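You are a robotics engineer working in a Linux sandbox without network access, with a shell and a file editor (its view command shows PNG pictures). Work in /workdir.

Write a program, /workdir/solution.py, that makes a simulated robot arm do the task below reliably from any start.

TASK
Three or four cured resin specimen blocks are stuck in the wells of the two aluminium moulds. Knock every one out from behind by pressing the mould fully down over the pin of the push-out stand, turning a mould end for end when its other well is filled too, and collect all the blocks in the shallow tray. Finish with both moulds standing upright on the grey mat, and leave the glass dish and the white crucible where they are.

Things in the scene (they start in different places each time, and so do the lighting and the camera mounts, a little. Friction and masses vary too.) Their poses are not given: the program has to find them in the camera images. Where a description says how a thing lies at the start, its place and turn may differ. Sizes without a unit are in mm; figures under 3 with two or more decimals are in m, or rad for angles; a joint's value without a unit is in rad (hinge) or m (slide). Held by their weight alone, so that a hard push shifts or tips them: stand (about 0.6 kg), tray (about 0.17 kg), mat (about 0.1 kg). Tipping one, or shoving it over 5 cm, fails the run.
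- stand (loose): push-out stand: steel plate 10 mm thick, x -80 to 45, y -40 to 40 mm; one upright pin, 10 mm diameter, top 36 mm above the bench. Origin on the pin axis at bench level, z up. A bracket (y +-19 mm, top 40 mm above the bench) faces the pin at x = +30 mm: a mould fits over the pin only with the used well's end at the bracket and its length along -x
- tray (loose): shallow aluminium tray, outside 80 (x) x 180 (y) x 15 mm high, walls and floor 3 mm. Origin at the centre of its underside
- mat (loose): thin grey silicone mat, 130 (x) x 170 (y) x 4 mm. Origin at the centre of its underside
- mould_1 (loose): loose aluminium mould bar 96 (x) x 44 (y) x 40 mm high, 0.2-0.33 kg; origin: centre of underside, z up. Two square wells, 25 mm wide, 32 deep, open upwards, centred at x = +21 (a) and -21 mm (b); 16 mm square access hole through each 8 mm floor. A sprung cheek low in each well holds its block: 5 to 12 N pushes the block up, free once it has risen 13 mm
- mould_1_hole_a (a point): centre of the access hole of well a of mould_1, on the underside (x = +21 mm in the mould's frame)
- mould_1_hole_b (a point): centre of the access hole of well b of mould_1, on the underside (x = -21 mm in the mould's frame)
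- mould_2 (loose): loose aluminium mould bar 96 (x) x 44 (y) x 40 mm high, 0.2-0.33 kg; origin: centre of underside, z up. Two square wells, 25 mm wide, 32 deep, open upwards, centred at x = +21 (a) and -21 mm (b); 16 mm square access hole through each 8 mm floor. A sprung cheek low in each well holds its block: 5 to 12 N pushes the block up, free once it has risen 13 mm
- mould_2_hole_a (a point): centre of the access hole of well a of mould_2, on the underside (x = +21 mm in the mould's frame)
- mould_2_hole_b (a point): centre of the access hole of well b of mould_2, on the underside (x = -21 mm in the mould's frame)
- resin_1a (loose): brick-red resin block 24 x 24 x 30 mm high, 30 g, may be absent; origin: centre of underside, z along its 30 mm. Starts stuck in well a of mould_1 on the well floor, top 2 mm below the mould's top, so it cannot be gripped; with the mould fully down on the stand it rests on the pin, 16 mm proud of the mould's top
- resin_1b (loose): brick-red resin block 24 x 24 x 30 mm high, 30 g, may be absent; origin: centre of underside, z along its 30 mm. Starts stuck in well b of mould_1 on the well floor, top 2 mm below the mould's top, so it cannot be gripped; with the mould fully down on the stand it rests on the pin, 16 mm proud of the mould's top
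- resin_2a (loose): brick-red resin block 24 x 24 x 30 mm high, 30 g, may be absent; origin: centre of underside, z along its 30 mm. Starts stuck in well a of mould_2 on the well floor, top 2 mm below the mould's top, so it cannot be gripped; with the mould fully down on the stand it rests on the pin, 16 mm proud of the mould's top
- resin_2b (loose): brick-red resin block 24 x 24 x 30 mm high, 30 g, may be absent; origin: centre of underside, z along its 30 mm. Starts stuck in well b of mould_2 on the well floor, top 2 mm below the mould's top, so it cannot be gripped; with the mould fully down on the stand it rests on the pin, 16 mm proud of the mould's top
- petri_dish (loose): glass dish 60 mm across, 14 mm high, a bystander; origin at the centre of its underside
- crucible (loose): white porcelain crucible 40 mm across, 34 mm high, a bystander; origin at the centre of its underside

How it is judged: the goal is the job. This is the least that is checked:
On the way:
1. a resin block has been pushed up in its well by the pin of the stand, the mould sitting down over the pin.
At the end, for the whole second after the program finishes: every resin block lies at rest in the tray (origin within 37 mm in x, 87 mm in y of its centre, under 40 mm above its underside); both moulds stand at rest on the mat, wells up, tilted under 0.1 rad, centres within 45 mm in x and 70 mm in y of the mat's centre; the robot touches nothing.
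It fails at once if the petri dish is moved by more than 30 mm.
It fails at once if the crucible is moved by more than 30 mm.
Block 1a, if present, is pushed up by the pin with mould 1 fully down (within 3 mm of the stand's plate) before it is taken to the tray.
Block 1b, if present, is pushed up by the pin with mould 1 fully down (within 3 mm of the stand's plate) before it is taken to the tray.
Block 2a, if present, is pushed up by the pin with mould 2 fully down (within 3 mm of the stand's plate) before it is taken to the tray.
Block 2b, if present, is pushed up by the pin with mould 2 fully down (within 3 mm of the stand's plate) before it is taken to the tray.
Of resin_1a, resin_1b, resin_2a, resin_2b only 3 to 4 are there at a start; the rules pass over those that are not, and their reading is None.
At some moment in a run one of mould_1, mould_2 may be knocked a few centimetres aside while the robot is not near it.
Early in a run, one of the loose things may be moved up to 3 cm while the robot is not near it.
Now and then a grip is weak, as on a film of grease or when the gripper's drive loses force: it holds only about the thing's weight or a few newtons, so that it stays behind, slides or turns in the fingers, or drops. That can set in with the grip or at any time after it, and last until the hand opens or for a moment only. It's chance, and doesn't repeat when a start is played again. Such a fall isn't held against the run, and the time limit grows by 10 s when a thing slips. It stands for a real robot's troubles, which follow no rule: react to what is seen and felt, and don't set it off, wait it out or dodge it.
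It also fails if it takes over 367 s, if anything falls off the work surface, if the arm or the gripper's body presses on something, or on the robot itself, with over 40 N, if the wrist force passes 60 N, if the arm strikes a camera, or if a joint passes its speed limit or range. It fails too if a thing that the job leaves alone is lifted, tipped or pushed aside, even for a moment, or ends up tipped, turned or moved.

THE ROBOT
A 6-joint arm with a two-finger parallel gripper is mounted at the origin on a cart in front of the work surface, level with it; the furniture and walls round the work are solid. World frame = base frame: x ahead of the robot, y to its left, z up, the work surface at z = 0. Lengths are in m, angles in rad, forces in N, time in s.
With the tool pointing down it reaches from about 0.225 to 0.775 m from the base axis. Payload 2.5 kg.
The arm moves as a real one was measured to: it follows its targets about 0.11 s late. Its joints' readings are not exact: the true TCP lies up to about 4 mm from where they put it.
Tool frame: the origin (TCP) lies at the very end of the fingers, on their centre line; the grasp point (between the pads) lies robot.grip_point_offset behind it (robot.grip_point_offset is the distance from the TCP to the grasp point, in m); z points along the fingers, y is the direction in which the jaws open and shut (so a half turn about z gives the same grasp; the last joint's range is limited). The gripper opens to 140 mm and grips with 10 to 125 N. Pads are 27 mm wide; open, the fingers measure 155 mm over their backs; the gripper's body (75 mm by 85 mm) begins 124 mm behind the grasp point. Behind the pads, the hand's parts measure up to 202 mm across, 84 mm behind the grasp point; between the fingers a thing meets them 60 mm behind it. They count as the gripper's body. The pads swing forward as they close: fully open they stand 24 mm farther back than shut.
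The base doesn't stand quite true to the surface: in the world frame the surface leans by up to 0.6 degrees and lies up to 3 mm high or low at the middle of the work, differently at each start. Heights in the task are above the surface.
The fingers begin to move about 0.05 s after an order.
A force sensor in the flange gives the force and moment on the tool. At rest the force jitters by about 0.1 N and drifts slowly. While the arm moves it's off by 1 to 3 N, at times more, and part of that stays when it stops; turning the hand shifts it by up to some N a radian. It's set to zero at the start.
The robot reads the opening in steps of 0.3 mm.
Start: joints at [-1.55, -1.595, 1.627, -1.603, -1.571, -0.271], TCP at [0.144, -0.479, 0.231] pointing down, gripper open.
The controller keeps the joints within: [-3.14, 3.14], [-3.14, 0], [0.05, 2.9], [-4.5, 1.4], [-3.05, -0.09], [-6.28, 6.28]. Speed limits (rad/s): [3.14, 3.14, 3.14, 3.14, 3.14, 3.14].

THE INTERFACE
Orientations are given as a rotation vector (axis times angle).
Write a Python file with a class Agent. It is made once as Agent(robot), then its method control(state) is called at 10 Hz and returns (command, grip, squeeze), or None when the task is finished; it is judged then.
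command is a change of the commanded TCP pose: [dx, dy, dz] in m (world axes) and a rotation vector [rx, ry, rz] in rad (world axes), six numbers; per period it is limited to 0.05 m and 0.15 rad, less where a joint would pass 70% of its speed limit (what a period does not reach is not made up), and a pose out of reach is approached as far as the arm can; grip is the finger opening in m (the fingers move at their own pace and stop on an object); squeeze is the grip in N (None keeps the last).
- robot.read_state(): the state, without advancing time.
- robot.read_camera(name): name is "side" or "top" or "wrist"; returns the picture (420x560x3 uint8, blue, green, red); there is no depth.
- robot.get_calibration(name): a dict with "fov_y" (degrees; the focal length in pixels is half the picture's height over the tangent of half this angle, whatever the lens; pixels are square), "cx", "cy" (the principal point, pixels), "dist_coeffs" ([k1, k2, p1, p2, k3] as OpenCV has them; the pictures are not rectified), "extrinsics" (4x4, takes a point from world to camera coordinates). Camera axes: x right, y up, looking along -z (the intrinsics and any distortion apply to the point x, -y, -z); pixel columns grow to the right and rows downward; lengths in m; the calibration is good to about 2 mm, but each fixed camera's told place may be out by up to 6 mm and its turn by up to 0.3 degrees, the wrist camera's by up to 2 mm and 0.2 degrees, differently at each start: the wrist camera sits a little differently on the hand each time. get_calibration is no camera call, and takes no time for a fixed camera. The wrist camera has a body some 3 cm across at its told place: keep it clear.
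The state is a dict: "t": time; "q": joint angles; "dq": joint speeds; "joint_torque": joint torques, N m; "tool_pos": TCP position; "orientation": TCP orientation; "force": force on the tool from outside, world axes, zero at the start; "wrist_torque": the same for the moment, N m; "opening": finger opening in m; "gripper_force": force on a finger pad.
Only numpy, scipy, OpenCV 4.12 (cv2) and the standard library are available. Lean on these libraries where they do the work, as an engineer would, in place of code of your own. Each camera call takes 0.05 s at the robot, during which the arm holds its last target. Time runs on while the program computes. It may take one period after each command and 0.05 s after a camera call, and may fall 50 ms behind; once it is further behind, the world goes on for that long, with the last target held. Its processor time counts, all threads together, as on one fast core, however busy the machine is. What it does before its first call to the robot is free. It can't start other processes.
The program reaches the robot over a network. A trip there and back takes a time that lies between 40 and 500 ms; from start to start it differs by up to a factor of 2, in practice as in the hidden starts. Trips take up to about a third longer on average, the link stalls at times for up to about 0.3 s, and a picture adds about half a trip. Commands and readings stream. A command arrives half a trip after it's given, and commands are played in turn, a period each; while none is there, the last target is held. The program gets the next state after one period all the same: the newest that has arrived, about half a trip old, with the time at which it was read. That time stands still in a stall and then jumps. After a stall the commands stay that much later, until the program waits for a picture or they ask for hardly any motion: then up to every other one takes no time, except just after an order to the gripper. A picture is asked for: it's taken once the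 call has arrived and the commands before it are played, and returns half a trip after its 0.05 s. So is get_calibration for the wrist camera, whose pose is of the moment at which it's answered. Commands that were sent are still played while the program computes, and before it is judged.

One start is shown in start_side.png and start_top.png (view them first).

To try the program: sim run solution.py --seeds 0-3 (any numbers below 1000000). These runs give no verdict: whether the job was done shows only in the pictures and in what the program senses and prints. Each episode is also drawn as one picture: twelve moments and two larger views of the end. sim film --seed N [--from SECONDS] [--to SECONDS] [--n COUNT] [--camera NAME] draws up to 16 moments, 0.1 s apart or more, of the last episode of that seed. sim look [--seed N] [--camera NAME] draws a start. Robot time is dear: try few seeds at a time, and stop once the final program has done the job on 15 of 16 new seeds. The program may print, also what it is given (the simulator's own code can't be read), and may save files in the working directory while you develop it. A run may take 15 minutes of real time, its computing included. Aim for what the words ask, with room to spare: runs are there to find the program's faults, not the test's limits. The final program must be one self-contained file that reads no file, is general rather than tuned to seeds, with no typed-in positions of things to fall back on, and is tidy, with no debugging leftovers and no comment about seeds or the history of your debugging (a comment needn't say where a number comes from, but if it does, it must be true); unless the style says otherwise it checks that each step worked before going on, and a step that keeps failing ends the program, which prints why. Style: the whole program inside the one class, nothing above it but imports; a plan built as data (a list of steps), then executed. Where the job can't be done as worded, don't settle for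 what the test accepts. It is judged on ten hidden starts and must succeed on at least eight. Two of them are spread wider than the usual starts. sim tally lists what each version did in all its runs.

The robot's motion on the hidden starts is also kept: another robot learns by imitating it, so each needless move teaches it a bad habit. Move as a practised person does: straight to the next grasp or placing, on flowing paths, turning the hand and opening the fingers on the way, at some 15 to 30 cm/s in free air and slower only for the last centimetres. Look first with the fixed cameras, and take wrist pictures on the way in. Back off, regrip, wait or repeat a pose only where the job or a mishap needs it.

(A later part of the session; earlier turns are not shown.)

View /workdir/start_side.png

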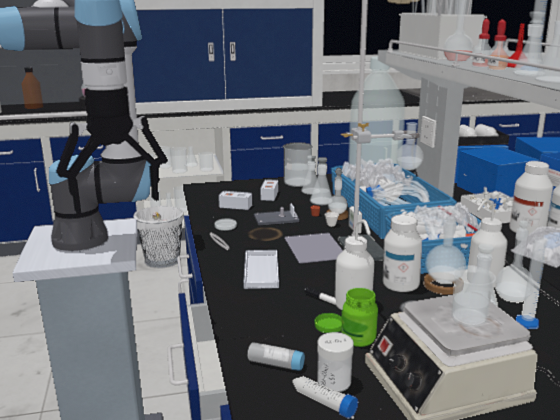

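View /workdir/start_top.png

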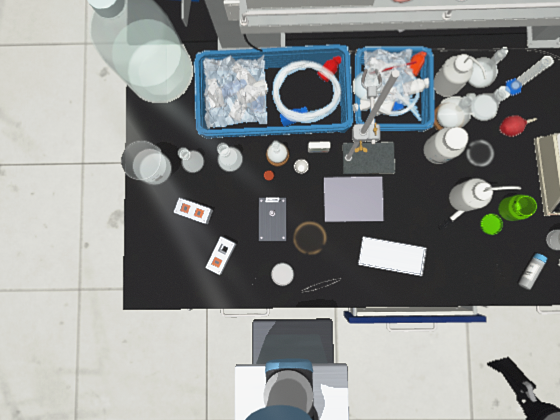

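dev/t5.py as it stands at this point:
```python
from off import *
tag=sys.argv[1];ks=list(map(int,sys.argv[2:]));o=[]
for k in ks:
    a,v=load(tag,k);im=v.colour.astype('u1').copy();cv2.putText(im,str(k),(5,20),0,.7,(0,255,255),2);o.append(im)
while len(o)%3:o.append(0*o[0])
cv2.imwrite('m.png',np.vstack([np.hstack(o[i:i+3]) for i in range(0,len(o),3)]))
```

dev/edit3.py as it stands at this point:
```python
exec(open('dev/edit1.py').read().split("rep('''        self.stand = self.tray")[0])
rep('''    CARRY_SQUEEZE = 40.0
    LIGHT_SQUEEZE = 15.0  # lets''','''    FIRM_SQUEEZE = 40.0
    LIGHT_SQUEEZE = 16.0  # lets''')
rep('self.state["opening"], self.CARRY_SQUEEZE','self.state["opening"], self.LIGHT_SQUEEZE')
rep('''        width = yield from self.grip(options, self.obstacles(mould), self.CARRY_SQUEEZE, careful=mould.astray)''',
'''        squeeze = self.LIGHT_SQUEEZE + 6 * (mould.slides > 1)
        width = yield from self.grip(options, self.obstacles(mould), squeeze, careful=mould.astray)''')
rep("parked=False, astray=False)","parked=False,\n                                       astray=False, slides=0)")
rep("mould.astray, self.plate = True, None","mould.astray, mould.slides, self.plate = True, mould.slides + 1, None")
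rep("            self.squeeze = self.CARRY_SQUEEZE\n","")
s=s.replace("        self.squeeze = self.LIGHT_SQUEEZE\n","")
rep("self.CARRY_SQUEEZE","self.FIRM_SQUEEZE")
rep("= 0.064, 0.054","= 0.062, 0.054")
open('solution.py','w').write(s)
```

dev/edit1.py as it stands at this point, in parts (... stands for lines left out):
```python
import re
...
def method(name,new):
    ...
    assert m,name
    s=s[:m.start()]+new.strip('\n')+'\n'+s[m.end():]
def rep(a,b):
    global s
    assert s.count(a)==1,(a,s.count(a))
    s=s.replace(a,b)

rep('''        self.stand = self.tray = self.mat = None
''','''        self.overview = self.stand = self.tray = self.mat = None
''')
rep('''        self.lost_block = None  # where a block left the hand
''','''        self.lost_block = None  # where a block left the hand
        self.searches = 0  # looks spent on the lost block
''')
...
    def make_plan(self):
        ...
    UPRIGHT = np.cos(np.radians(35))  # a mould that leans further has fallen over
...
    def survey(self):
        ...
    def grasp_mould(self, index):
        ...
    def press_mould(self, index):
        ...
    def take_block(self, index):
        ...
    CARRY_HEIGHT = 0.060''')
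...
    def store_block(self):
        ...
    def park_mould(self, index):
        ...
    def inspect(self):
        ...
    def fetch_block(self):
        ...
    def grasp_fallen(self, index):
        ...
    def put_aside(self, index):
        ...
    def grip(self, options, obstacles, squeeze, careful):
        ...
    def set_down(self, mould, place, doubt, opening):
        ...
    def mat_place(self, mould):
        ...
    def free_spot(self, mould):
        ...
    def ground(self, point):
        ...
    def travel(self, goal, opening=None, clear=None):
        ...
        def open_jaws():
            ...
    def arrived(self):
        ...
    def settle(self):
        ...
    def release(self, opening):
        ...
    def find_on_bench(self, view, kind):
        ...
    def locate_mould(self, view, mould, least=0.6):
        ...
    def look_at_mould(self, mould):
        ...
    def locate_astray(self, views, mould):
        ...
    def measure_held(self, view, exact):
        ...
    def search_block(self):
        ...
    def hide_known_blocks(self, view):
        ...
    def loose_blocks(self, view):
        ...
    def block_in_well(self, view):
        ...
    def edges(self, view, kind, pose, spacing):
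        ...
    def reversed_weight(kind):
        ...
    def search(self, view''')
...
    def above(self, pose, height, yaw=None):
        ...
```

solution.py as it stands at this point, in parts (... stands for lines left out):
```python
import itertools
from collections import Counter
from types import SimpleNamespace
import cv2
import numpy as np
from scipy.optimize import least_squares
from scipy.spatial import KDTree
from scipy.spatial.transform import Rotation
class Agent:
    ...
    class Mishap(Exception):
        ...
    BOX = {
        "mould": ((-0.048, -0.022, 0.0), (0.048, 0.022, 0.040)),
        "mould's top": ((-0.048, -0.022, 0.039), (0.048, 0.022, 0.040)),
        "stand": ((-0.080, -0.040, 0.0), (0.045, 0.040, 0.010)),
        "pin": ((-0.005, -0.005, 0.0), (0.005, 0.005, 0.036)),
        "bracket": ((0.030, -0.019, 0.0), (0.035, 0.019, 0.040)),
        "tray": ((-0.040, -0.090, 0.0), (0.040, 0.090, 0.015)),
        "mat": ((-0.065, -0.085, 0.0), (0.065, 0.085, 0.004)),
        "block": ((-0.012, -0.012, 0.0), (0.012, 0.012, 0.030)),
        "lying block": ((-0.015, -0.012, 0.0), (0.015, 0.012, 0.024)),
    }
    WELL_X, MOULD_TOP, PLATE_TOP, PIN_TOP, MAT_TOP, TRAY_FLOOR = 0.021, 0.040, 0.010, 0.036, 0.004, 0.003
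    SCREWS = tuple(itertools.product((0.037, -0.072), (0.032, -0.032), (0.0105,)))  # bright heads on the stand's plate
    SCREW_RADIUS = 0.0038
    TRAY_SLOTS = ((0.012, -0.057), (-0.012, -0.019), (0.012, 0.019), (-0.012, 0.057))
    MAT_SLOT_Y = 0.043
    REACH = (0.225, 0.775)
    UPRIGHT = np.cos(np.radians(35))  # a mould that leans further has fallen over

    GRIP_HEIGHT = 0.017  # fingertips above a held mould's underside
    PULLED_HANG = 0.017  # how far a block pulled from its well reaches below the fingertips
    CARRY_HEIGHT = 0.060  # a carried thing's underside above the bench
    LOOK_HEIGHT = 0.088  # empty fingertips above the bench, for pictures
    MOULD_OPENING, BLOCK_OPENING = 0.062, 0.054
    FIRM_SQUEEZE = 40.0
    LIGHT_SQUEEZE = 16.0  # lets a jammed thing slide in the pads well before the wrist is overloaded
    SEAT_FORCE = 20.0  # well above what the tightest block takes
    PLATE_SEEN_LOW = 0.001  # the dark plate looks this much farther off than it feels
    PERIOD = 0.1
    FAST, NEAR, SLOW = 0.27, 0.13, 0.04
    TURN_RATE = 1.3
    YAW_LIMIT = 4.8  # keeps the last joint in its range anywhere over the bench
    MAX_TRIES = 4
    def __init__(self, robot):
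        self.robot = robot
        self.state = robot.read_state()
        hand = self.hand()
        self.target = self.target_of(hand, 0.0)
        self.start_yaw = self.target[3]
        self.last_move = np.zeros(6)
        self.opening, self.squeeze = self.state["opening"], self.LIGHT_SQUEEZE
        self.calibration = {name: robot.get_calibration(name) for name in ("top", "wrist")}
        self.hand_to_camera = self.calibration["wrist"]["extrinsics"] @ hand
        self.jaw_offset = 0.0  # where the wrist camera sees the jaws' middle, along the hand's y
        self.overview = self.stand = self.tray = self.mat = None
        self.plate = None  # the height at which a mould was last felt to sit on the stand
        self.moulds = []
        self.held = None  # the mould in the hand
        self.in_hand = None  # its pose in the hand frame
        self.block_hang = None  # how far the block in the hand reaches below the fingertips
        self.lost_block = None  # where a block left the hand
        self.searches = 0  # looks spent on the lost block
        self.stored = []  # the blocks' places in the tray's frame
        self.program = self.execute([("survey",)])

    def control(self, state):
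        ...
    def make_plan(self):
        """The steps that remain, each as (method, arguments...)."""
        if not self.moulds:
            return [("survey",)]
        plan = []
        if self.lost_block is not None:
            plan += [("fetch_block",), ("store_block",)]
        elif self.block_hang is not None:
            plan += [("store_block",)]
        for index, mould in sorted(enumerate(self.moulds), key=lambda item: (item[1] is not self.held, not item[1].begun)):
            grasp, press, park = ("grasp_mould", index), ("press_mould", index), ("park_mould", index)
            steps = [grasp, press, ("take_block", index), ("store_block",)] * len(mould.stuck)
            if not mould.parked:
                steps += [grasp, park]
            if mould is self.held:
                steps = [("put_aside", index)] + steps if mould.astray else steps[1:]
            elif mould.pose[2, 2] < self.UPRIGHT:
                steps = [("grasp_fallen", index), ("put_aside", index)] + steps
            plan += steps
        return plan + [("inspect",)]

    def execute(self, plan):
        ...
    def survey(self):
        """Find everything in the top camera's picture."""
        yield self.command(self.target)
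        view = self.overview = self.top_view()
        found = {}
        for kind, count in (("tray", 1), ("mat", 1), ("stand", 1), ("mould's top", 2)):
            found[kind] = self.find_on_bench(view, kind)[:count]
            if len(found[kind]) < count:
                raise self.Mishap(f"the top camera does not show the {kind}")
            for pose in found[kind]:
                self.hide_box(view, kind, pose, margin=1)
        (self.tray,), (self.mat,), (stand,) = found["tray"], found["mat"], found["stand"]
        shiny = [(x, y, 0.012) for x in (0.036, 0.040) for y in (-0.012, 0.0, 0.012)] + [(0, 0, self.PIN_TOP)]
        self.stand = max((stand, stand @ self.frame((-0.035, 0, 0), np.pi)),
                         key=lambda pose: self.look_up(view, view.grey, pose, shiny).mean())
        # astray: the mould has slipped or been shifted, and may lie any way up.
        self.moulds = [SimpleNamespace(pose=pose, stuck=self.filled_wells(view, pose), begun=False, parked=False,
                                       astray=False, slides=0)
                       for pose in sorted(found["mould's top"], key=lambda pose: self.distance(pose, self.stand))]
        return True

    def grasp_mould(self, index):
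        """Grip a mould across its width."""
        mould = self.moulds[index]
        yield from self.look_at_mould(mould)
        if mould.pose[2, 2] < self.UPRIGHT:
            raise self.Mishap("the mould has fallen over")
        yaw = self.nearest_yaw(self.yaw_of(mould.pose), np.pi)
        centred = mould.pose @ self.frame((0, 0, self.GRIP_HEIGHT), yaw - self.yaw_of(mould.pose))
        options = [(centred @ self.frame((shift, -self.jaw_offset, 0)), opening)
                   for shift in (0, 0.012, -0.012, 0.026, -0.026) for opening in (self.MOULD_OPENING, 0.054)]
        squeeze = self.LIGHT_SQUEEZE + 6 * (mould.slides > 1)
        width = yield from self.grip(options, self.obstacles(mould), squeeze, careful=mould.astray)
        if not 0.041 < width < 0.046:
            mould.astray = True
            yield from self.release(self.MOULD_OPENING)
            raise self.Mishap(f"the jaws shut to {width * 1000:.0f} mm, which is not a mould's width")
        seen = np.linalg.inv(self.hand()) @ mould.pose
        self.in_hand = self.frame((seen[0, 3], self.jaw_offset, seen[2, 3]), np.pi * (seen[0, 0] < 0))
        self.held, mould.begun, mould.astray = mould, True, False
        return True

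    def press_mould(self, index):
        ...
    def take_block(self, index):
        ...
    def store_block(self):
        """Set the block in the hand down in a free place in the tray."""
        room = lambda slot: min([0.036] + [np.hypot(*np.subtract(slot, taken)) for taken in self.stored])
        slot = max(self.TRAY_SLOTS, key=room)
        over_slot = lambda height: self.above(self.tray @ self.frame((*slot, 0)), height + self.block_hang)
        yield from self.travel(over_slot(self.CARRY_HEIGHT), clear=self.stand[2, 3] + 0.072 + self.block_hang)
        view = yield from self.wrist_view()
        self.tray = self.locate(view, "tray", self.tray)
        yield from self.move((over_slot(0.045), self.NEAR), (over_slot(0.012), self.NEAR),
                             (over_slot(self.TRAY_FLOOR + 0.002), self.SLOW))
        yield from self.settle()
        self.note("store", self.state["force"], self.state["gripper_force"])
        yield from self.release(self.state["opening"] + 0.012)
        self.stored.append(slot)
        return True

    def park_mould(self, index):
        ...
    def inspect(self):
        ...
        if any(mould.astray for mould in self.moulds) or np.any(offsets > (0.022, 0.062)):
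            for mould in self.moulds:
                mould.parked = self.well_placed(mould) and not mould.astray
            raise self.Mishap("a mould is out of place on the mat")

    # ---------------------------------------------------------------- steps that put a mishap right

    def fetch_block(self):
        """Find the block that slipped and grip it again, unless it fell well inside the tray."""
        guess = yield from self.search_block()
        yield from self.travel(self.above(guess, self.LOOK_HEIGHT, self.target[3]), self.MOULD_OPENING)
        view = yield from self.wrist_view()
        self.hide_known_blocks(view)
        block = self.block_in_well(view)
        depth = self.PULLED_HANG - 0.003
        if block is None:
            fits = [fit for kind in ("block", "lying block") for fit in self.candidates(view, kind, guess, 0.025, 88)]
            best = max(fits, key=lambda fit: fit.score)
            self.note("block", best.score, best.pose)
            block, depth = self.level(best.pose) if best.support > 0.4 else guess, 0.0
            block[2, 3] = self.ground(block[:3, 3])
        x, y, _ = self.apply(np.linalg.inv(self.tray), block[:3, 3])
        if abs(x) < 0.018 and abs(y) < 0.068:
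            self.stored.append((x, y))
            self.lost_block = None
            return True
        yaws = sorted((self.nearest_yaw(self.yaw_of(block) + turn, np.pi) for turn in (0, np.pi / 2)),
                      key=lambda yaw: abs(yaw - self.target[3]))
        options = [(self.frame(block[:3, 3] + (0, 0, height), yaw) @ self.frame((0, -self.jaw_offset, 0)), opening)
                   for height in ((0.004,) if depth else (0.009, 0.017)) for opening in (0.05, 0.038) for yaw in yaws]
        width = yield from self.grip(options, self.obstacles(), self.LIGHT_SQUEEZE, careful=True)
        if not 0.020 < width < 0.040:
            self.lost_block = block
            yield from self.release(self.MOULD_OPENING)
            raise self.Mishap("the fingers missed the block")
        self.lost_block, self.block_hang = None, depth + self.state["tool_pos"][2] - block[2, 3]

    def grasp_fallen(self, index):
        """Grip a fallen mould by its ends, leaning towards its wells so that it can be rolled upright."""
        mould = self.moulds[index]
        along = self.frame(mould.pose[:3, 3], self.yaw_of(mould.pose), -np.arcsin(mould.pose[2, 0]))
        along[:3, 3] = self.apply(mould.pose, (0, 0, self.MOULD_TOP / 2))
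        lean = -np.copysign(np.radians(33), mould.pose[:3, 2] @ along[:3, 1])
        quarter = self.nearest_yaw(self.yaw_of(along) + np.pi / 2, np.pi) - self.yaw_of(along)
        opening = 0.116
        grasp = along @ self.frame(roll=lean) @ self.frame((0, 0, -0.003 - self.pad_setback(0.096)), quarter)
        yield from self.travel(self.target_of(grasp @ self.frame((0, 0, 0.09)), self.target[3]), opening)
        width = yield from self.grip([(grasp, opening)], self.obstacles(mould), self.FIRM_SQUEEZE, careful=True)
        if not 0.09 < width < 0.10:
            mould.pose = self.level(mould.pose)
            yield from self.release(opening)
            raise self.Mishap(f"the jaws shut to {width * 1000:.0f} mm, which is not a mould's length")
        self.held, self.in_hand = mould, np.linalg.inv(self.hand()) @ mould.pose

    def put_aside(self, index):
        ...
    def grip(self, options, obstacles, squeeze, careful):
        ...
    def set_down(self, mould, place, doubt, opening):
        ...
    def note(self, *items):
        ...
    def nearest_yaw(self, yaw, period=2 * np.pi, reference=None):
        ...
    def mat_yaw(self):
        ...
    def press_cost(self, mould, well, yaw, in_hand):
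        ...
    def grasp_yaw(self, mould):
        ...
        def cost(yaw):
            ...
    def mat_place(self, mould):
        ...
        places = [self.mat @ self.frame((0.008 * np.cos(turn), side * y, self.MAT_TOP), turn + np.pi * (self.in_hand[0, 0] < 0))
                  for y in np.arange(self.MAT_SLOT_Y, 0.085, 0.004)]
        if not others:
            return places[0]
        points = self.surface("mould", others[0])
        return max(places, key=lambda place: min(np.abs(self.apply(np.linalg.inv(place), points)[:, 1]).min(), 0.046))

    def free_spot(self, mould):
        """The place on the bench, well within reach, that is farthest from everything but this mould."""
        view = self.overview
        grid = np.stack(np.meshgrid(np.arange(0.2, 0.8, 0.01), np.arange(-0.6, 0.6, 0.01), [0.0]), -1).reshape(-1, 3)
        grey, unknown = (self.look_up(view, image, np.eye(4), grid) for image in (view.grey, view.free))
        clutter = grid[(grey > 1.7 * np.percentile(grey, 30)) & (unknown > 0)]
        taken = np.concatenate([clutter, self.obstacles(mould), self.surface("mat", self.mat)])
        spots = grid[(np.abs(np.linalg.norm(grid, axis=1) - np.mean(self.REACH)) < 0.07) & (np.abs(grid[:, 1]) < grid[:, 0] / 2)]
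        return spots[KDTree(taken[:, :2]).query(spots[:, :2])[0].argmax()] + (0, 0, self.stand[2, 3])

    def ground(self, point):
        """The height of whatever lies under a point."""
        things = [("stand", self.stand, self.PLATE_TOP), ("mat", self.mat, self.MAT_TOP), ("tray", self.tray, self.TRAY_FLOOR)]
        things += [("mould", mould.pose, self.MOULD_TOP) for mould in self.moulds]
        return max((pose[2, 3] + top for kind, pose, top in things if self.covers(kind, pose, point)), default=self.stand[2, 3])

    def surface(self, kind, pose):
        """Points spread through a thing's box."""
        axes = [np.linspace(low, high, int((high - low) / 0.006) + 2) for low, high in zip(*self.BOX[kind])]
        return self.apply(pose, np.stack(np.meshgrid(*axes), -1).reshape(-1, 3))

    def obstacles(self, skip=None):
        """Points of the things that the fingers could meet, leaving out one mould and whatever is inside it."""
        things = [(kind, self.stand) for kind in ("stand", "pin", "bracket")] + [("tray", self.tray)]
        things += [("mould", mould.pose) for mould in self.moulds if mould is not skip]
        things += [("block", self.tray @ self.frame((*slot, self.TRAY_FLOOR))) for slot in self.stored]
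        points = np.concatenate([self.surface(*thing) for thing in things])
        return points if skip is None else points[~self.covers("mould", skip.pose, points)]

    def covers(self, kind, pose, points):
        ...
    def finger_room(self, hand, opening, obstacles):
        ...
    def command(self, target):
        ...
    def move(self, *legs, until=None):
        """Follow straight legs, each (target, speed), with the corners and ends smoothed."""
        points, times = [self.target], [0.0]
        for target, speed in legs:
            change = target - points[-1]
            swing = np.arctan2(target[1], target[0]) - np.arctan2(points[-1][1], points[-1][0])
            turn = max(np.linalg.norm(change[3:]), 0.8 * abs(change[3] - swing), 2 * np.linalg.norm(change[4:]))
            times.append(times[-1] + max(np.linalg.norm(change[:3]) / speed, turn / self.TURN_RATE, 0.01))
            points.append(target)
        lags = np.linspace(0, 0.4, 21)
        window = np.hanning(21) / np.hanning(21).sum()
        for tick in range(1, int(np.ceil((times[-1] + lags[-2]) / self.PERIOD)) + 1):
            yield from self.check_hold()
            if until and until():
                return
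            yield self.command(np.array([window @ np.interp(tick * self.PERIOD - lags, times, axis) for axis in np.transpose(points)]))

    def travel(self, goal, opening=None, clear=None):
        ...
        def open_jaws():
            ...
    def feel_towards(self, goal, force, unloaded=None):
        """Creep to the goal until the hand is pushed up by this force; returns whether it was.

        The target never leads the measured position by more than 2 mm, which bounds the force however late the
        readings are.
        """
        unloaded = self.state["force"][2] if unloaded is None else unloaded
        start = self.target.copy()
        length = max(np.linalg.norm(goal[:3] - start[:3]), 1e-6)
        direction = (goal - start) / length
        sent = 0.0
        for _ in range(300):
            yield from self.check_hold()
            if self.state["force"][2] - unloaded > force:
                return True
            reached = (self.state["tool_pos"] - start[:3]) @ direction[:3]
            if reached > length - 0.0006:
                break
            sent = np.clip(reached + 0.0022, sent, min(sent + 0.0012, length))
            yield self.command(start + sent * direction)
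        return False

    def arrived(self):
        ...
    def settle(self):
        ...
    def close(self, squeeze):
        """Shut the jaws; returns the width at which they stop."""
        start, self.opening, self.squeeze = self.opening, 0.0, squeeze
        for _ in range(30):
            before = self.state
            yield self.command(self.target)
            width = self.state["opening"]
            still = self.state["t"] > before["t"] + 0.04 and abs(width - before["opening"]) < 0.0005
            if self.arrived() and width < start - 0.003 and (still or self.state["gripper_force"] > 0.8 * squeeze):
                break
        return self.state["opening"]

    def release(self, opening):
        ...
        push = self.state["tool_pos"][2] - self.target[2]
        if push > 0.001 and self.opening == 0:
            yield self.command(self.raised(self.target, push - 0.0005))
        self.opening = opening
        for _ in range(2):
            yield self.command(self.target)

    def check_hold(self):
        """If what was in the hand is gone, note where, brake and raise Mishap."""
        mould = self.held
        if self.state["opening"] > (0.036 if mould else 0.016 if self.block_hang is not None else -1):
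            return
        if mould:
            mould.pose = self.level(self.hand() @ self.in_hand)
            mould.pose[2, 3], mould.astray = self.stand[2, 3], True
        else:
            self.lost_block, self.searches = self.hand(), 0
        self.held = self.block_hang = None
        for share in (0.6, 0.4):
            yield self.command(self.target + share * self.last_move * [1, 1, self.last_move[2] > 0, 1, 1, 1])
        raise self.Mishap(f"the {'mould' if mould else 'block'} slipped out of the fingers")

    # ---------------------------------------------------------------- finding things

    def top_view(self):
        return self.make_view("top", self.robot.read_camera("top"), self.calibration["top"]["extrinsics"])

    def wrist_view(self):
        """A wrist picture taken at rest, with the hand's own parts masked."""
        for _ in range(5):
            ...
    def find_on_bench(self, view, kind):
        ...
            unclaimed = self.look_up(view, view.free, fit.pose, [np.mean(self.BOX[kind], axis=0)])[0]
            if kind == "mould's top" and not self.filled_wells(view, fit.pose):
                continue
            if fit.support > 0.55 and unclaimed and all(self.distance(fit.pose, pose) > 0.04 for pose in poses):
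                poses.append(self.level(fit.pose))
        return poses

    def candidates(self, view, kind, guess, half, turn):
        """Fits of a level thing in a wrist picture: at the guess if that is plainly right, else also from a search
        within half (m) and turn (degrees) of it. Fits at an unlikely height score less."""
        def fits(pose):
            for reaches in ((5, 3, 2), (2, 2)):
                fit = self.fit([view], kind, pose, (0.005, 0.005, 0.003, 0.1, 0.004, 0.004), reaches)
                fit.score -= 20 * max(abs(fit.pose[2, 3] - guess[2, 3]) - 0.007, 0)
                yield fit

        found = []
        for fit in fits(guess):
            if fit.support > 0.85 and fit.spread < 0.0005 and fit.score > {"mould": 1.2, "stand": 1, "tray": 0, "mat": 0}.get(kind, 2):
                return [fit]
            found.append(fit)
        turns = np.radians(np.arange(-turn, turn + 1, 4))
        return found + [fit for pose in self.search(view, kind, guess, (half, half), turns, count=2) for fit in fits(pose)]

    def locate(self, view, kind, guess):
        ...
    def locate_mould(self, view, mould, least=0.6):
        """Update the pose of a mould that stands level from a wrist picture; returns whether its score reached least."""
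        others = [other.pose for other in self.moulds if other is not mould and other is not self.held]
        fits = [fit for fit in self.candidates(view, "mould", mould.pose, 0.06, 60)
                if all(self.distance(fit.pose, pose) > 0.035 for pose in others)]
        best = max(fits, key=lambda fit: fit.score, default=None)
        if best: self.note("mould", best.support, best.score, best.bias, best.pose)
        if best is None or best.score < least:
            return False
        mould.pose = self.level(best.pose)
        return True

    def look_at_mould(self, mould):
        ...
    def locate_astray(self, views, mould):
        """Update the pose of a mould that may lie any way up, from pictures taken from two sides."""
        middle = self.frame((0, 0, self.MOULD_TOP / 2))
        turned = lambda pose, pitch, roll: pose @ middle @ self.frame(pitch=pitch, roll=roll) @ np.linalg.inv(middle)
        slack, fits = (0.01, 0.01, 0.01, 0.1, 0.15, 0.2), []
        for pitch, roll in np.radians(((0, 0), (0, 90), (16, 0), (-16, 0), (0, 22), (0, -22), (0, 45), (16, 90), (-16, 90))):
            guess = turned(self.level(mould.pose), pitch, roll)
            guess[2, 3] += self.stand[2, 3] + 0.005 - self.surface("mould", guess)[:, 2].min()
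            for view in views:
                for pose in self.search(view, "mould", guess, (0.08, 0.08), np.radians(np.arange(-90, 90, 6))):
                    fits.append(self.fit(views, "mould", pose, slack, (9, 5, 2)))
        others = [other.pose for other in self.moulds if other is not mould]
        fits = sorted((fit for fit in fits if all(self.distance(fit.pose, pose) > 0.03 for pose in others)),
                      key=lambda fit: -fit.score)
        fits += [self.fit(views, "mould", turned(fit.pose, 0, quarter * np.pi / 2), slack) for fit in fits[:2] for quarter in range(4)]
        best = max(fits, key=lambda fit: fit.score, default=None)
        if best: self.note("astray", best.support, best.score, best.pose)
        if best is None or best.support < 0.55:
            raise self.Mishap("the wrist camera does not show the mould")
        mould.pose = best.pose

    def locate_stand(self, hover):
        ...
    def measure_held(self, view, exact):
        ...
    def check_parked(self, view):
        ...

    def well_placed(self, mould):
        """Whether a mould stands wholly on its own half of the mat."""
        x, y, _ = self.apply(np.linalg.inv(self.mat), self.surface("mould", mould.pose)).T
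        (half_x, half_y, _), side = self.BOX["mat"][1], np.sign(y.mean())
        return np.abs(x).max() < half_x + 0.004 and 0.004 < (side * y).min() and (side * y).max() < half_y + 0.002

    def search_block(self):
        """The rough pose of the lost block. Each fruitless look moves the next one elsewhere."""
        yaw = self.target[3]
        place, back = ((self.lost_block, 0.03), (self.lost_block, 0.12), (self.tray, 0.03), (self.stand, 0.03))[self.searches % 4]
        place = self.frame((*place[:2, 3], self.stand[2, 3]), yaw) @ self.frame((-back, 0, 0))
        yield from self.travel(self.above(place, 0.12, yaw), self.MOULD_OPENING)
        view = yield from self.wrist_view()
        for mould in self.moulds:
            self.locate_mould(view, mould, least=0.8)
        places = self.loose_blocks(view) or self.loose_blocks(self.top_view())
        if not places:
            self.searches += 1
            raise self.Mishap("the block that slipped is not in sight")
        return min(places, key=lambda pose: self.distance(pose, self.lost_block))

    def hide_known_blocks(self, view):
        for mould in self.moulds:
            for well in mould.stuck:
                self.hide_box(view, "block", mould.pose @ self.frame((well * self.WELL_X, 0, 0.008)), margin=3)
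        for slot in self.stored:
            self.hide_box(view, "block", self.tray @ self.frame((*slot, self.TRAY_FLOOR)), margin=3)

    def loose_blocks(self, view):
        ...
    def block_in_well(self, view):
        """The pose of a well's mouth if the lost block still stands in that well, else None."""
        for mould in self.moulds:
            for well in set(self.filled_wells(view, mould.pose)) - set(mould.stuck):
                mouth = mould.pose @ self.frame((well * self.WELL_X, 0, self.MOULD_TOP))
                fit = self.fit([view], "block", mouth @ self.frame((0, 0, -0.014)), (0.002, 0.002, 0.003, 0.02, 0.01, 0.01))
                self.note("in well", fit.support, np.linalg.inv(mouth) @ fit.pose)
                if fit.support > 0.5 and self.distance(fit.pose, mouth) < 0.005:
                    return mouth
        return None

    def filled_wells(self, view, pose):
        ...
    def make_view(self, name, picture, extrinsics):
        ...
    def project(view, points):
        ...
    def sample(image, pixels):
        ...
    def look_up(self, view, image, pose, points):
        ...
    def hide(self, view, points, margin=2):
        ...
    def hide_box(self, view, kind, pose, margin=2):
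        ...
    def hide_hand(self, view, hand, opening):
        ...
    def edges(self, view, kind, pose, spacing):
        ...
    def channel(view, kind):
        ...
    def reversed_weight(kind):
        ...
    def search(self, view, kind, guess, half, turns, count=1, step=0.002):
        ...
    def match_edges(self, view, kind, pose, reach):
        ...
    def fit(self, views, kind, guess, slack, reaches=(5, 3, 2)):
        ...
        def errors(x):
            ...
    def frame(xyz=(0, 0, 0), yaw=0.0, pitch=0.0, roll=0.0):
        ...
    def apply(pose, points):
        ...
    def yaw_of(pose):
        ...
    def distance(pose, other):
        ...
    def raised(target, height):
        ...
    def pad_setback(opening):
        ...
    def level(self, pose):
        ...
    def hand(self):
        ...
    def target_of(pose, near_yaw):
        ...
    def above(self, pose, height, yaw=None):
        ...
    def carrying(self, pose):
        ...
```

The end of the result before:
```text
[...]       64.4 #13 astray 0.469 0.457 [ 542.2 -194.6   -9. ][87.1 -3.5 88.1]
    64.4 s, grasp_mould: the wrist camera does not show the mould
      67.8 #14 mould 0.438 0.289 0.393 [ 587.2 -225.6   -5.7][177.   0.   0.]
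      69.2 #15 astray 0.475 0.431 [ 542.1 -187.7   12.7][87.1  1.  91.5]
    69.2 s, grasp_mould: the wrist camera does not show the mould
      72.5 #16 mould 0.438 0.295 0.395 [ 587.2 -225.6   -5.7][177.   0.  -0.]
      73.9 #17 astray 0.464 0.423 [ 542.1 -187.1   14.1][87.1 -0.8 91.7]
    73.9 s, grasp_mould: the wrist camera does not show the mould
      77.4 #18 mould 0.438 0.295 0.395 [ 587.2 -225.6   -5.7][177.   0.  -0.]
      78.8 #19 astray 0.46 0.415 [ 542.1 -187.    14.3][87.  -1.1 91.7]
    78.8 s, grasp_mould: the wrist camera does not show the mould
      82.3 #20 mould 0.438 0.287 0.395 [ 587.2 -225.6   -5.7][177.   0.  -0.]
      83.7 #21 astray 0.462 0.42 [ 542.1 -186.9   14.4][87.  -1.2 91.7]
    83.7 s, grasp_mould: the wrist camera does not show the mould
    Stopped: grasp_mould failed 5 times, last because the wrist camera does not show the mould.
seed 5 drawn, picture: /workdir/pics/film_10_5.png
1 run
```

```bash
cd /workdir; python3 dev/t5.py 68177 3 4 6 7 8 9 12 13 15; python3 - <<'E'
import numpy as np
np.set_printoptions(precision=1,suppress=True,linewidth=200)
t=np.load('/workdir/dev/r68177/trace.npy')
for lo,hi in((7.6,9.3),(60.3,62.3)):
  for r in t[(t[:,0]>lo)&(t[:,0]<hi)]:print(r[0].round(2),r[1:7]*1000,r[10]*1000,r[11:16])
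E
```

View /workdir/m.png

```text
7.69 [426.7 249.6  66.  441.5 200.3  76.5] 43.392 [16.5 -0.4 -0.2 -2.2 16. ]
7.79 [428.9 242.5  73.2 446.3 184.6  76.5] 43.392 [16.5  0.1  1.  -0.8 16. ]
7.89 [432.7 230.   75.8 451.  168.9  76.5] 43.392 [16.5  1.8  0.7 -2.  16. ]
8.0 [437.5 213.5  76.2 455.7 153.2  76.5] 43.392 [16.5  2.4  0.5 -3.7 16. ]
8.1 [442.4 197.9  76.4 460.5 137.5  76.5] 55.934999999999995 [ 0.   1.4  0.3 -0.2 16. ]
8.2 [447.1 182.2  76.5 465.2 121.8  76.5] 57.291000000000004 [ 0.   1.2 -0.  -0.9 16. ]
8.28 [451.1 169.1  76.5 469.9 106.1  76.5] 57.291000000000004 [ 0.   2.  -0.3 -0.7 16. ]
8.39 [456.2 152.1  76.5 474.7  90.3  76.5] 57.291000000000004 [ 0.   2.8 -0.4 -1.  16. ]
8.49 [460.9 136.4  76.5 479.4  74.6  76.5] 45.426 [ 0.   2.7  0.1 -0.6 16. ]
8.59 [465.7 120.7  76.5 482.2  65.2  76.5] 20.34 [ 0.   3.3  1.2  0.2 16. ]
8.7 [470.8 103.7  76.5 483.4  61.4  76.5] 0.339 [ 0.   4.8 -2.1 -0.1 16. ]
8.79 [475.1  89.3  76.5 483.4  61.4  76.8] 0.0 [ 0.   4.3 -0.9  0.8 16. ]
8.89 [479.4  75.1  76.5 483.4  61.4  80.3] 0.0 [ 0.   3.3 -2.   0.8 16. ]
9.0 [482.2  65.6  76.4 483.4  61.4  89.8] 0.0 [ 0.   2.7 -2.4  0.2 16. ]
9.1 [483.2  62.1  76.5 483.1  62.3 101.8] 13.899 [ 0.   2.5 -1.8  0.4 16. ]
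9.2 [483.2  61.5  77.7 481.3  68.2 109.8] 38.985 [ 0.   3.6 -1.6  0.1 16. ]
9.29 [483.2  61.5  82.  477.5  81.1 112.2] 60.681 [ 0.   3.  -2.2 -0.4 16. ]
60.33 [499.8   6.5  61.7 527.9 -56.2  79.9] 43.392 [16.8  2.1 -3.4 -2.  16. ]
60.44 [502.7   0.6  72.8 539.  -80.8  79.9] 43.392 [16.9  2.7 -2.5 -2.6 16. ]
60.53 [ 508.7  -12.4   77.9  550.  -105.4   79.9] 43.392 [16.8  2.3 -0.6 -1.4 16. ]
60.63 [ 518.2  -33.6   79.6  561.  -130.1   79.9] 43.392 [16.8  2.8 -1.5 -1.1 16. ]
60.71 [ 526.2  -51.6   79.9  572.1 -154.7   79.9] 43.392 [16.8  3.1 -2.4 -1.6 16. ]
60.83 [ 540.   -82.3   80.   583.  -179.2   79.9] 54.918 [ 0.   3.  -3.1 -0.7 16. ]
60.94 [ 548.4 -101.9   79.8  592.1 -199.4   79.9] 57.291000000000004 [ 0.   2.4 -3.   0.  16. ]
61.02 [ 553.9 -113.7   80.   596.3 -208.8   79.9] 57.291000000000004 [ 0.   1.4 -1.   0.3 16. ]
61.12 [ 564.1 -136.    80.2  596.9 -210.1   79.9] 57.291000000000004 [ 0.   2.1 -1.3  1.4 16. ]
61.23 [ 575.9 -162.4   80.1  596.9 -210.2   79.9] 57.291000000000004 [ 0.   2.9 -3.   1.  16. ]
61.32 [ 585.1 -183.3   80.   596.9 -210.2   79.9] 41.358 [ 0.   3.6 -2.3  0.4 16. ]
61.44 [ 593.3 -202.2   79.9  596.9 -210.2   79.9] 12.203999999999999 [ 0.   3.3 -3.2 -0.4 16. ]
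61.93 [ 596.9 -210.1   79.9  596.9 -210.2   79.9] 0.0 [ 0.   2.7 -2.   0.1 16. ]
62.02 [ 596.9 -210.2   79.9  596.9 -210.2   80.2] 0.0 [ 0.   2.5 -2.4  0.1 16. ]
62.13 [ 596.9 -210.1   79.9  596.9 -210.2   83.8] 0.0 [ 0.   2.7 -2.2  0.2 16. ]
62.22 [ 596.9 -210.2   79.9  596.9 -210.1   93. ] 0.0 [ 0.   2.5 -2.3  0.2 16. ]
```

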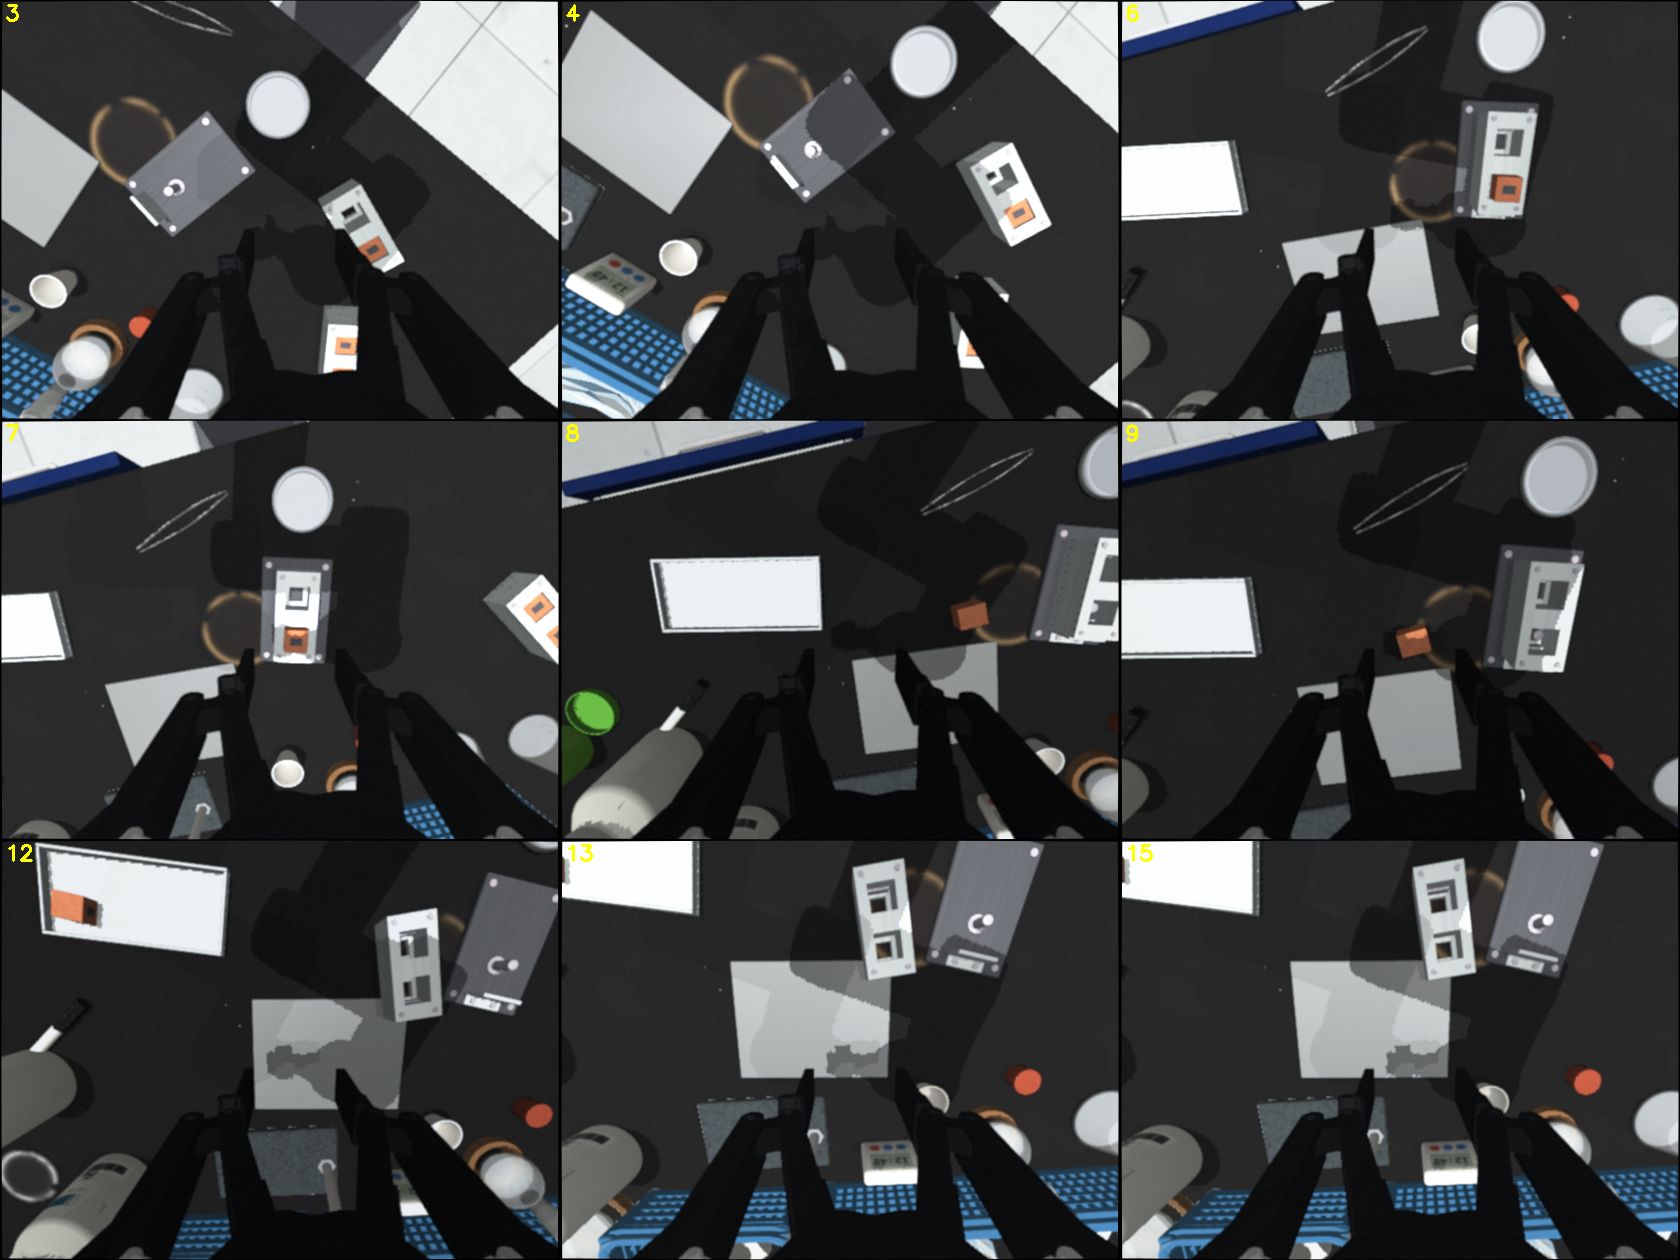

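```bash
cd /workdir; cat > dev/edit6.py <<'E'
exec(open('dev/edit1.py').read().split("rep('''        self.stand = self.tray")[0])
rep("((0.012, -0.057), (-0.012, -0.019), (0.012, 0.019), (-0.012, 0.057))","((0.015, -0.060), (-0.015, -0.020), (0.015, 0.020), (-0.015, 0.060))")
rep('''        "lying block"''','''        "proud block": ((-0.012, -0.012, 0.0), (0.012, 0.012, 0.016)),
        "lying block"''')
rep('''        self.overview = self.stand = self.tray = self.mat = None
''','''        self.stand = self.tray = self.mat = None
        self.clutter = None  # points of everything else that shows on the bench
''')
rep('''        self.lost_block = None  # where a block left the hand
        self.searches = 0  # looks spent on the lost block
        self.stored = []  # the blocks' places in the tray's frame
''','''        self.last_felt = None  # the hand's pose when the pads last felt what they held
        self.lost_block = None  # where a block left the hand
        self.stored = []  # (x, y, half width) of each block in the tray's frame
''')
rep("view = self.overview = self.top_view()","view = self.top_view()")
rep('''self.distance(pose, self.stand))]
        return True''','''self.distance(pose, self.stand))]
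        self.clutter = self.find_clutter(view)
        return True''')
rep('''    def candidates(self''','''    def find_clutter(self, view):
        """Points, as high as a small vessel, wherever something unnamed stands out from the dark bench."""
        for mould in self.moulds:
            self.hide_box(view, "mould", mould.pose, margin=3)
        grid = self.bench_grid() + (0, 0, 0.035)
        shade, unclaimed = (self.look_up(view, image, np.eye(4), grid) for image in (self.channel(view, "stand"), view.free))
        return grid[(shade > 1.8 * np.percentile(shade, 30)) & (cv2.erode(unclaimed, None)[:, 0] > 0)]

    def candidates(self''')
rep("(cv2.erode(unclaimed, None)[:, 0] > 0)","(unclaimed > 0)")
method('free_spot','''
    def free_spot(self, mould):
        """The place on the bench, well within reach, that is farthest from everything but this mould."""
        taken = np.concatenate([self.clutter, self.obstacles(mould), self.surface("mat", self.mat)])
        grid = self.bench_grid()
        spots = grid[(np.abs(np.linalg.norm(grid, axis=1) - np.mean(self.REACH)) < 0.07) & (np.abs(grid[:, 1]) < 0.7 * grid[:, 0])]
        return spots[KDTree(taken[:, :2]).query(spots[:, :2])[0].argmax()] + (0, 0, self.stand[2, 3])

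    def bench_grid(self):
        near, far = self.REACH
        return np.stack(np.meshgrid(np.arange(near, far, 0.008), np.arange(-far, far, 0.008), [0.0]), -1).reshape(-1, 3)

    def tray_slot(self):
        """The first of the usual places in the tray that leaves the fingers room, else the roomiest place."""
        places = [*self.TRAY_SLOTS, *itertools.product((0.018, -0.018), np.linspace(-0.063, 0.063, 15))]
        gaps = lambda x, y: [max(abs(x - u) - 0.0135, abs(y - v) - 0.025) - half for u, v, half in self.stored]
        return max(places, key=lambda place: min(gaps(*place) + [0.004]))
''')
rep('''        room = lambda slot: min([0.036] + [np.hypot(*np.subtract(slot, taken)) for taken in self.stored])
        slot = max(self.TRAY_SLOTS, key=room)
''','''        slot = self.tray_slot()
''')
rep("self.stored.append(slot)","self.stored.append((*slot, 0.012))")
rep('''("block", self.tray @ self.frame((*slot, self.TRAY_FLOOR))) for slot in self.stored]''','''("block", self.tray @ self.frame((x, y, self.TRAY_FLOOR))) for x, y, _ in self.stored]''')
rep('''        for slot in self.stored:
            self.hide_box(view, "block", self.tray @ self.frame((*slot, self.TRAY_FLOOR)), margin=3)''','''        for x, y, half in self.stored:
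            self.hide(view, self.apply(self.tray, list(itertools.product((x - half, x + half), (y - half, y + half), (0, 0.034)))), 4)''')
rep('''        width = yield from self.grip(options, self.obstacles(mould), squeeze, careful=mould.astray)''',
'''        obstacles = np.concatenate([self.obstacles(mould), self.clutter]) if mould.astray else self.obstacles(mould)
        width = yield from self.grip(options, obstacles, squeeze, doubtful=mould.pose[2, 2] < 0.998)''')
rep("self.FIRM_SQUEEZE, careful=True)","self.FIRM_SQUEEZE, doubtful=True)")
method('grip','''
    def grip(self, options, obstacles, squeeze, doubtful):
        """Come down to the first of these (hand pose, opening) that leaves the fingers room; returns the width gripped.

        If the pose is doubtful or the room is tight, the last part is done by feel.
        """
        grasp, self.opening = max(options, key=lambda option: min(self.finger_room(*option, obstacles), 0.004))
        backed_off = lambda distance: self.target_of(grasp @ self.frame((0, 0, distance)), self.target[3])
        if doubtful or self.finger_room(grasp, self.opening, obstacles) < 0.003:
            yield from self.move((backed_off(0.06), self.NEAR), (backed_off(0.026), self.NEAR))
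            yield from self.settle()
            yield from self.feel_towards(backed_off(0), 8.0)
        else:
            yield from self.move((backed_off(0.048), self.NEAR), (backed_off(0), self.NEAR))
        return (yield from self.close(squeeze))
''')
method('fetch_block','''
    def fetch_block(self):
        """Find the block that slipped and grip it again, unless it fell well inside the tray."""
        guess, view = yield from self.search_block()
        if self.distance(guess, view.hand) > 0.015:
            yield from self.travel(self.above(guess, self.LOOK_HEIGHT, self.target[3]))
            view = yield from self.wrist_view()
            self.hide_known_blocks(view)
        block, doubtful = self.block_in_well(view), False
        heights, sunk = (0.003,), self.PULLED_HANG - 0.003
        if block is None:
            best = max((fit for kind in ("block", "lying block") for fit in self.candidates(view, kind, guess, 0.025, 88)),
                       key=lambda fit: fit.score)
            self.note("block", best.score, best.pose)
            block, doubtful = self.level(best.pose) if best.score > 0.4 else guess, best.score < 0.7
            block[2, 3] = self.ground(block[:3, 3])
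            heights, sunk = (0.011, 0.018), 0.0
        x, y, _ = self.apply(np.linalg.inv(self.tray), block[:3, 3])
        if abs(x) < 0.018 and abs(y) < 0.068:
            self.stored.append((x, y, 0.019))
            self.lost_block = None
            return True
        yaws = sorted((self.nearest_yaw(self.yaw_of(block) + turn, np.pi) for turn in (0, np.pi / 2)),
                      key=lambda yaw: abs(yaw - self.target[3]))
        options = [(self.frame(block[:3, 3] + (0, 0, height), yaw) @ self.frame((0, -self.jaw_offset, 0)), opening)
                   for height in heights for opening in (0.05, 0.038) for yaw in yaws]
        obstacles = self.obstacles(self.moulds[0] if False else None)
        width = yield from self.grip(options, np.concatenate([obstacles, self.clutter]), self.LIGHT_SQUEEZE, doubtful)
        if not 0.020 < width < 0.040:
            self.lost_block = block
            yield from self.release(self.MOULD_OPENING)
            raise self.Mishap("the fingers missed the block")
        self.lost_block, self.block_hang = None, sunk + self.state["tool_pos"][2] - block[2, 3]
''')
rep('''        obstacles = self.obstacles(self.moulds[0] if False else None)
''','')
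rep("np.concatenate([obstacles, self.clutter]), self.LIGHT","np.concatenate([self.obstacles(), self.clutter]), self.LIGHT")
rep("heights, sunk = (0.003,), self","heights, sunk = (0.0032,), self")
method('search_block','''
    def search_block(self):
        """Look for the lost block, first from over the place of the loss; returns its rough pose and the last view."""
        yaw = self.target[3]
        for place, back, height in ((self.lost_block, 0.0, 0.10), (self.lost_block, 0.10, 0.13),
                                    (self.tray, 0.03, 0.13), (self.stand, 0.03, 0.13)):
            place = self.frame((*place[:2, 3], self.stand[2, 3]), yaw) @ self.frame((-back, 0, 0))
            yield from self.travel(self.above(place, height, yaw), self.MOULD_OPENING)
            view = yield from self.wrist_view()
            for mould in self.moulds:
                if not mould.parked and self.distance(mould.pose, place) < 0.2:
                    self.locate_mould(view, mould, least=1.0)
            poses = self.loose_blocks(view)
            if poses:
                return min(poses, key=lambda pose: self.distance(pose, self.lost_block)), view
        raise self.Mishap("the block that slipped is not in sight")
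''')
rep('''self.fit([view], "block", mouth @ self.frame((0, 0, -0.014)),''','''self.fit([view], "proud block", mouth,''')
rep("fit.support > 0.5 and self.distance(fit.pose, mouth) < 0.005:","fit.support > 0.5 and self.distance(fit.pose, mouth) < 0.004 and fit.pose[2, 3] < mouth[2, 3] + 0.005:")
method('check_hold','''
    def check_hold(self):
        """If what was in the hand is gone, note where, brake and raise Mishap."""
        mould = self.held
        if self.state["gripper_force"] > 0.3:
            self.last_felt = self.hand()
        if self.state["opening"] > (0.036 if mould else 0.016 if self.block_hang is not None else -1):
            return
        if mould:
            mould.pose = self.level(self.last_felt @ self.in_hand)
            mould.pose[2, 3], mould.astray = self.stand[2, 3], True
        else:
            self.lost_block = self.last_felt
        self.held = self.block_hang = None
        for share in (0.6, 0.4):
            yield self.command(self.target + share * self.last_move * [1, 1, self.last_move[2] > 0, 1, 1, 1])
        raise self.Mishap(f"the {'mould' if mould else 'block'} slipped out of the fingers")
''')
rep('''                break
        return self.state["opening"]''','''                break
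        self.last_felt = self.hand()
        return self.state["opening"]''')
rep('''self.candidates(view, "mould", mould.pose, 0.06, 60)''','''self.candidates(view, "mould", mould.pose, *((0.1, 88) if mould.astray else (0.07, 60)))''')
rep('''        if best is None or best.support < 0.55:
            raise self.Mishap("the wrist camera does not show the mould")
''','''        if best is None or best.score < 0.7:
            guesses = [pose for view in views for pose in self.search(
                view, "mould", self.level(mould.pose), (0.2, 0.2), np.radians(np.arange(-90, 90, 6)), count=3, step=0.003)]
            fits = [self.fit(views, "mould", pose, slack, (9, 5, 2)) for pose in guesses if apart(pose)]
            if fits:
                mould.pose = self.level(max(fits, key=lambda fit: fit.score).pose)
                mould.pose[2, 3] = self.stand[2, 3]
            raise self.Mishap("the mould is not where it was expected")
''')
rep('''        others = [other.pose for other in self.moulds if other is not mould]
        fits = sorted((fit for fit in fits if all(self.distance(fit.pose, pose) > 0.03 for pose in others)),
                      key=lambda fit: -fit.score)
''','''        apart = lambda pose: all(self.distance(pose, other.pose) > 0.035 for other in self.moulds if other is not mould)
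        fits = sorted((fit for fit in fits if apart(fit.pose)), key=lambda fit: -fit.score)
''')
open('solution.py','w').write(s)
E
python3 dev/edit6.py; . dev/mk.sh
mk "{('press_mould',1):33,('press_mould',3):18,('store_block',1):3,('press_mould',5):12,('store_block',3):17,('park_mould',1):5}"; sim run dev/run.py --seeds 1
```

```text
seed 1: stopped at 42.04 s: the force at the wrist passed 60 N (42.04 s, 1.43 s of it while the program computed)
  peaks (forces smoothed over 0.04 s; joint_speed as a share of its limit): {'wrist_N': 60.33, 'joint_speed': 0.41}
  printed:
    tag 42338
      5.5 #2 mould 0.853 1.36 0.376 [590.4 201.2  -1.9][43.9  0.1  0. ]
      9.4 #3 held 0.755 1.45 0.358 [ -0.9   1.4 -18.6][0.2 0.6 0. ]
      9.4 #3 stand 0.972 1.08 0.000239 0 [562.5 -67.3  -5.2][12.9  0.   0. ]
    INJECT ('press_mould', 1) 10.7 [543.  -73.3  41.5]
      11.7 #3 seat 0.00156 True
    INJECT ('store_block', 1) 13.4 [563.9 -69.1  50.4]
    14.3 s, store_block: the block slipped out of the fingers
      16.1 #4 mould 0.813 1.06 0.379 [542.4 -72.2   7.4][12.8  0.1 -0. ]
      16.1 #4 loose [568.3 -66.2  47.4][0. 0. 0.]
      16.1 #4 in well 1 [ 0.1  0.3 -0.5][ 0.1 -0.  -0. ]
      20.1 #5 tray 0.914 0.000472 [ 404.1 -321.7   -8.3][-1.6  0.   0. ]
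      22.6 #5 store [-7.3 18.7 55.6] 24.4
      25.4 #6 mould 0.964 1.38 0.33 [542.9 -71.7   8.8][13. -0.  0.]
      30.5 #7 held 0.934 1.6 0.371 [ -1.2   1.4 -18.7][0.  0.8 0. ]
      30.5 #7 stand 0.988 1.07 0.000319 0 [567.1 -68.8  -4.2][13.5  0.  -0. ]
      32.6 #7 seat -0.000374 True
    35.1 s, store_block: the block slipped out of the fingers
      36.6 #8 mould 0.842 1.06 0.361 [548.5 -74.1   6.8][-166.4    0.    -0. ]
      36.6 #8 loose [563.9 -69.9  46.8][0. 0. 0.] [716.6   9.5  -4.2][0. 0. 0.]
      36.6 #8 in well 1 [ 0.4 -0.3 -2.9][0.  0.1 0. ]
      40.6 #9 tray 0.898 0.000167 [ 413.1 -333.2  -11.7][-1.6  0.  -0. ]
seed 1 drawn, picture: /workdir/pics/film_11_1.png
1 run
```

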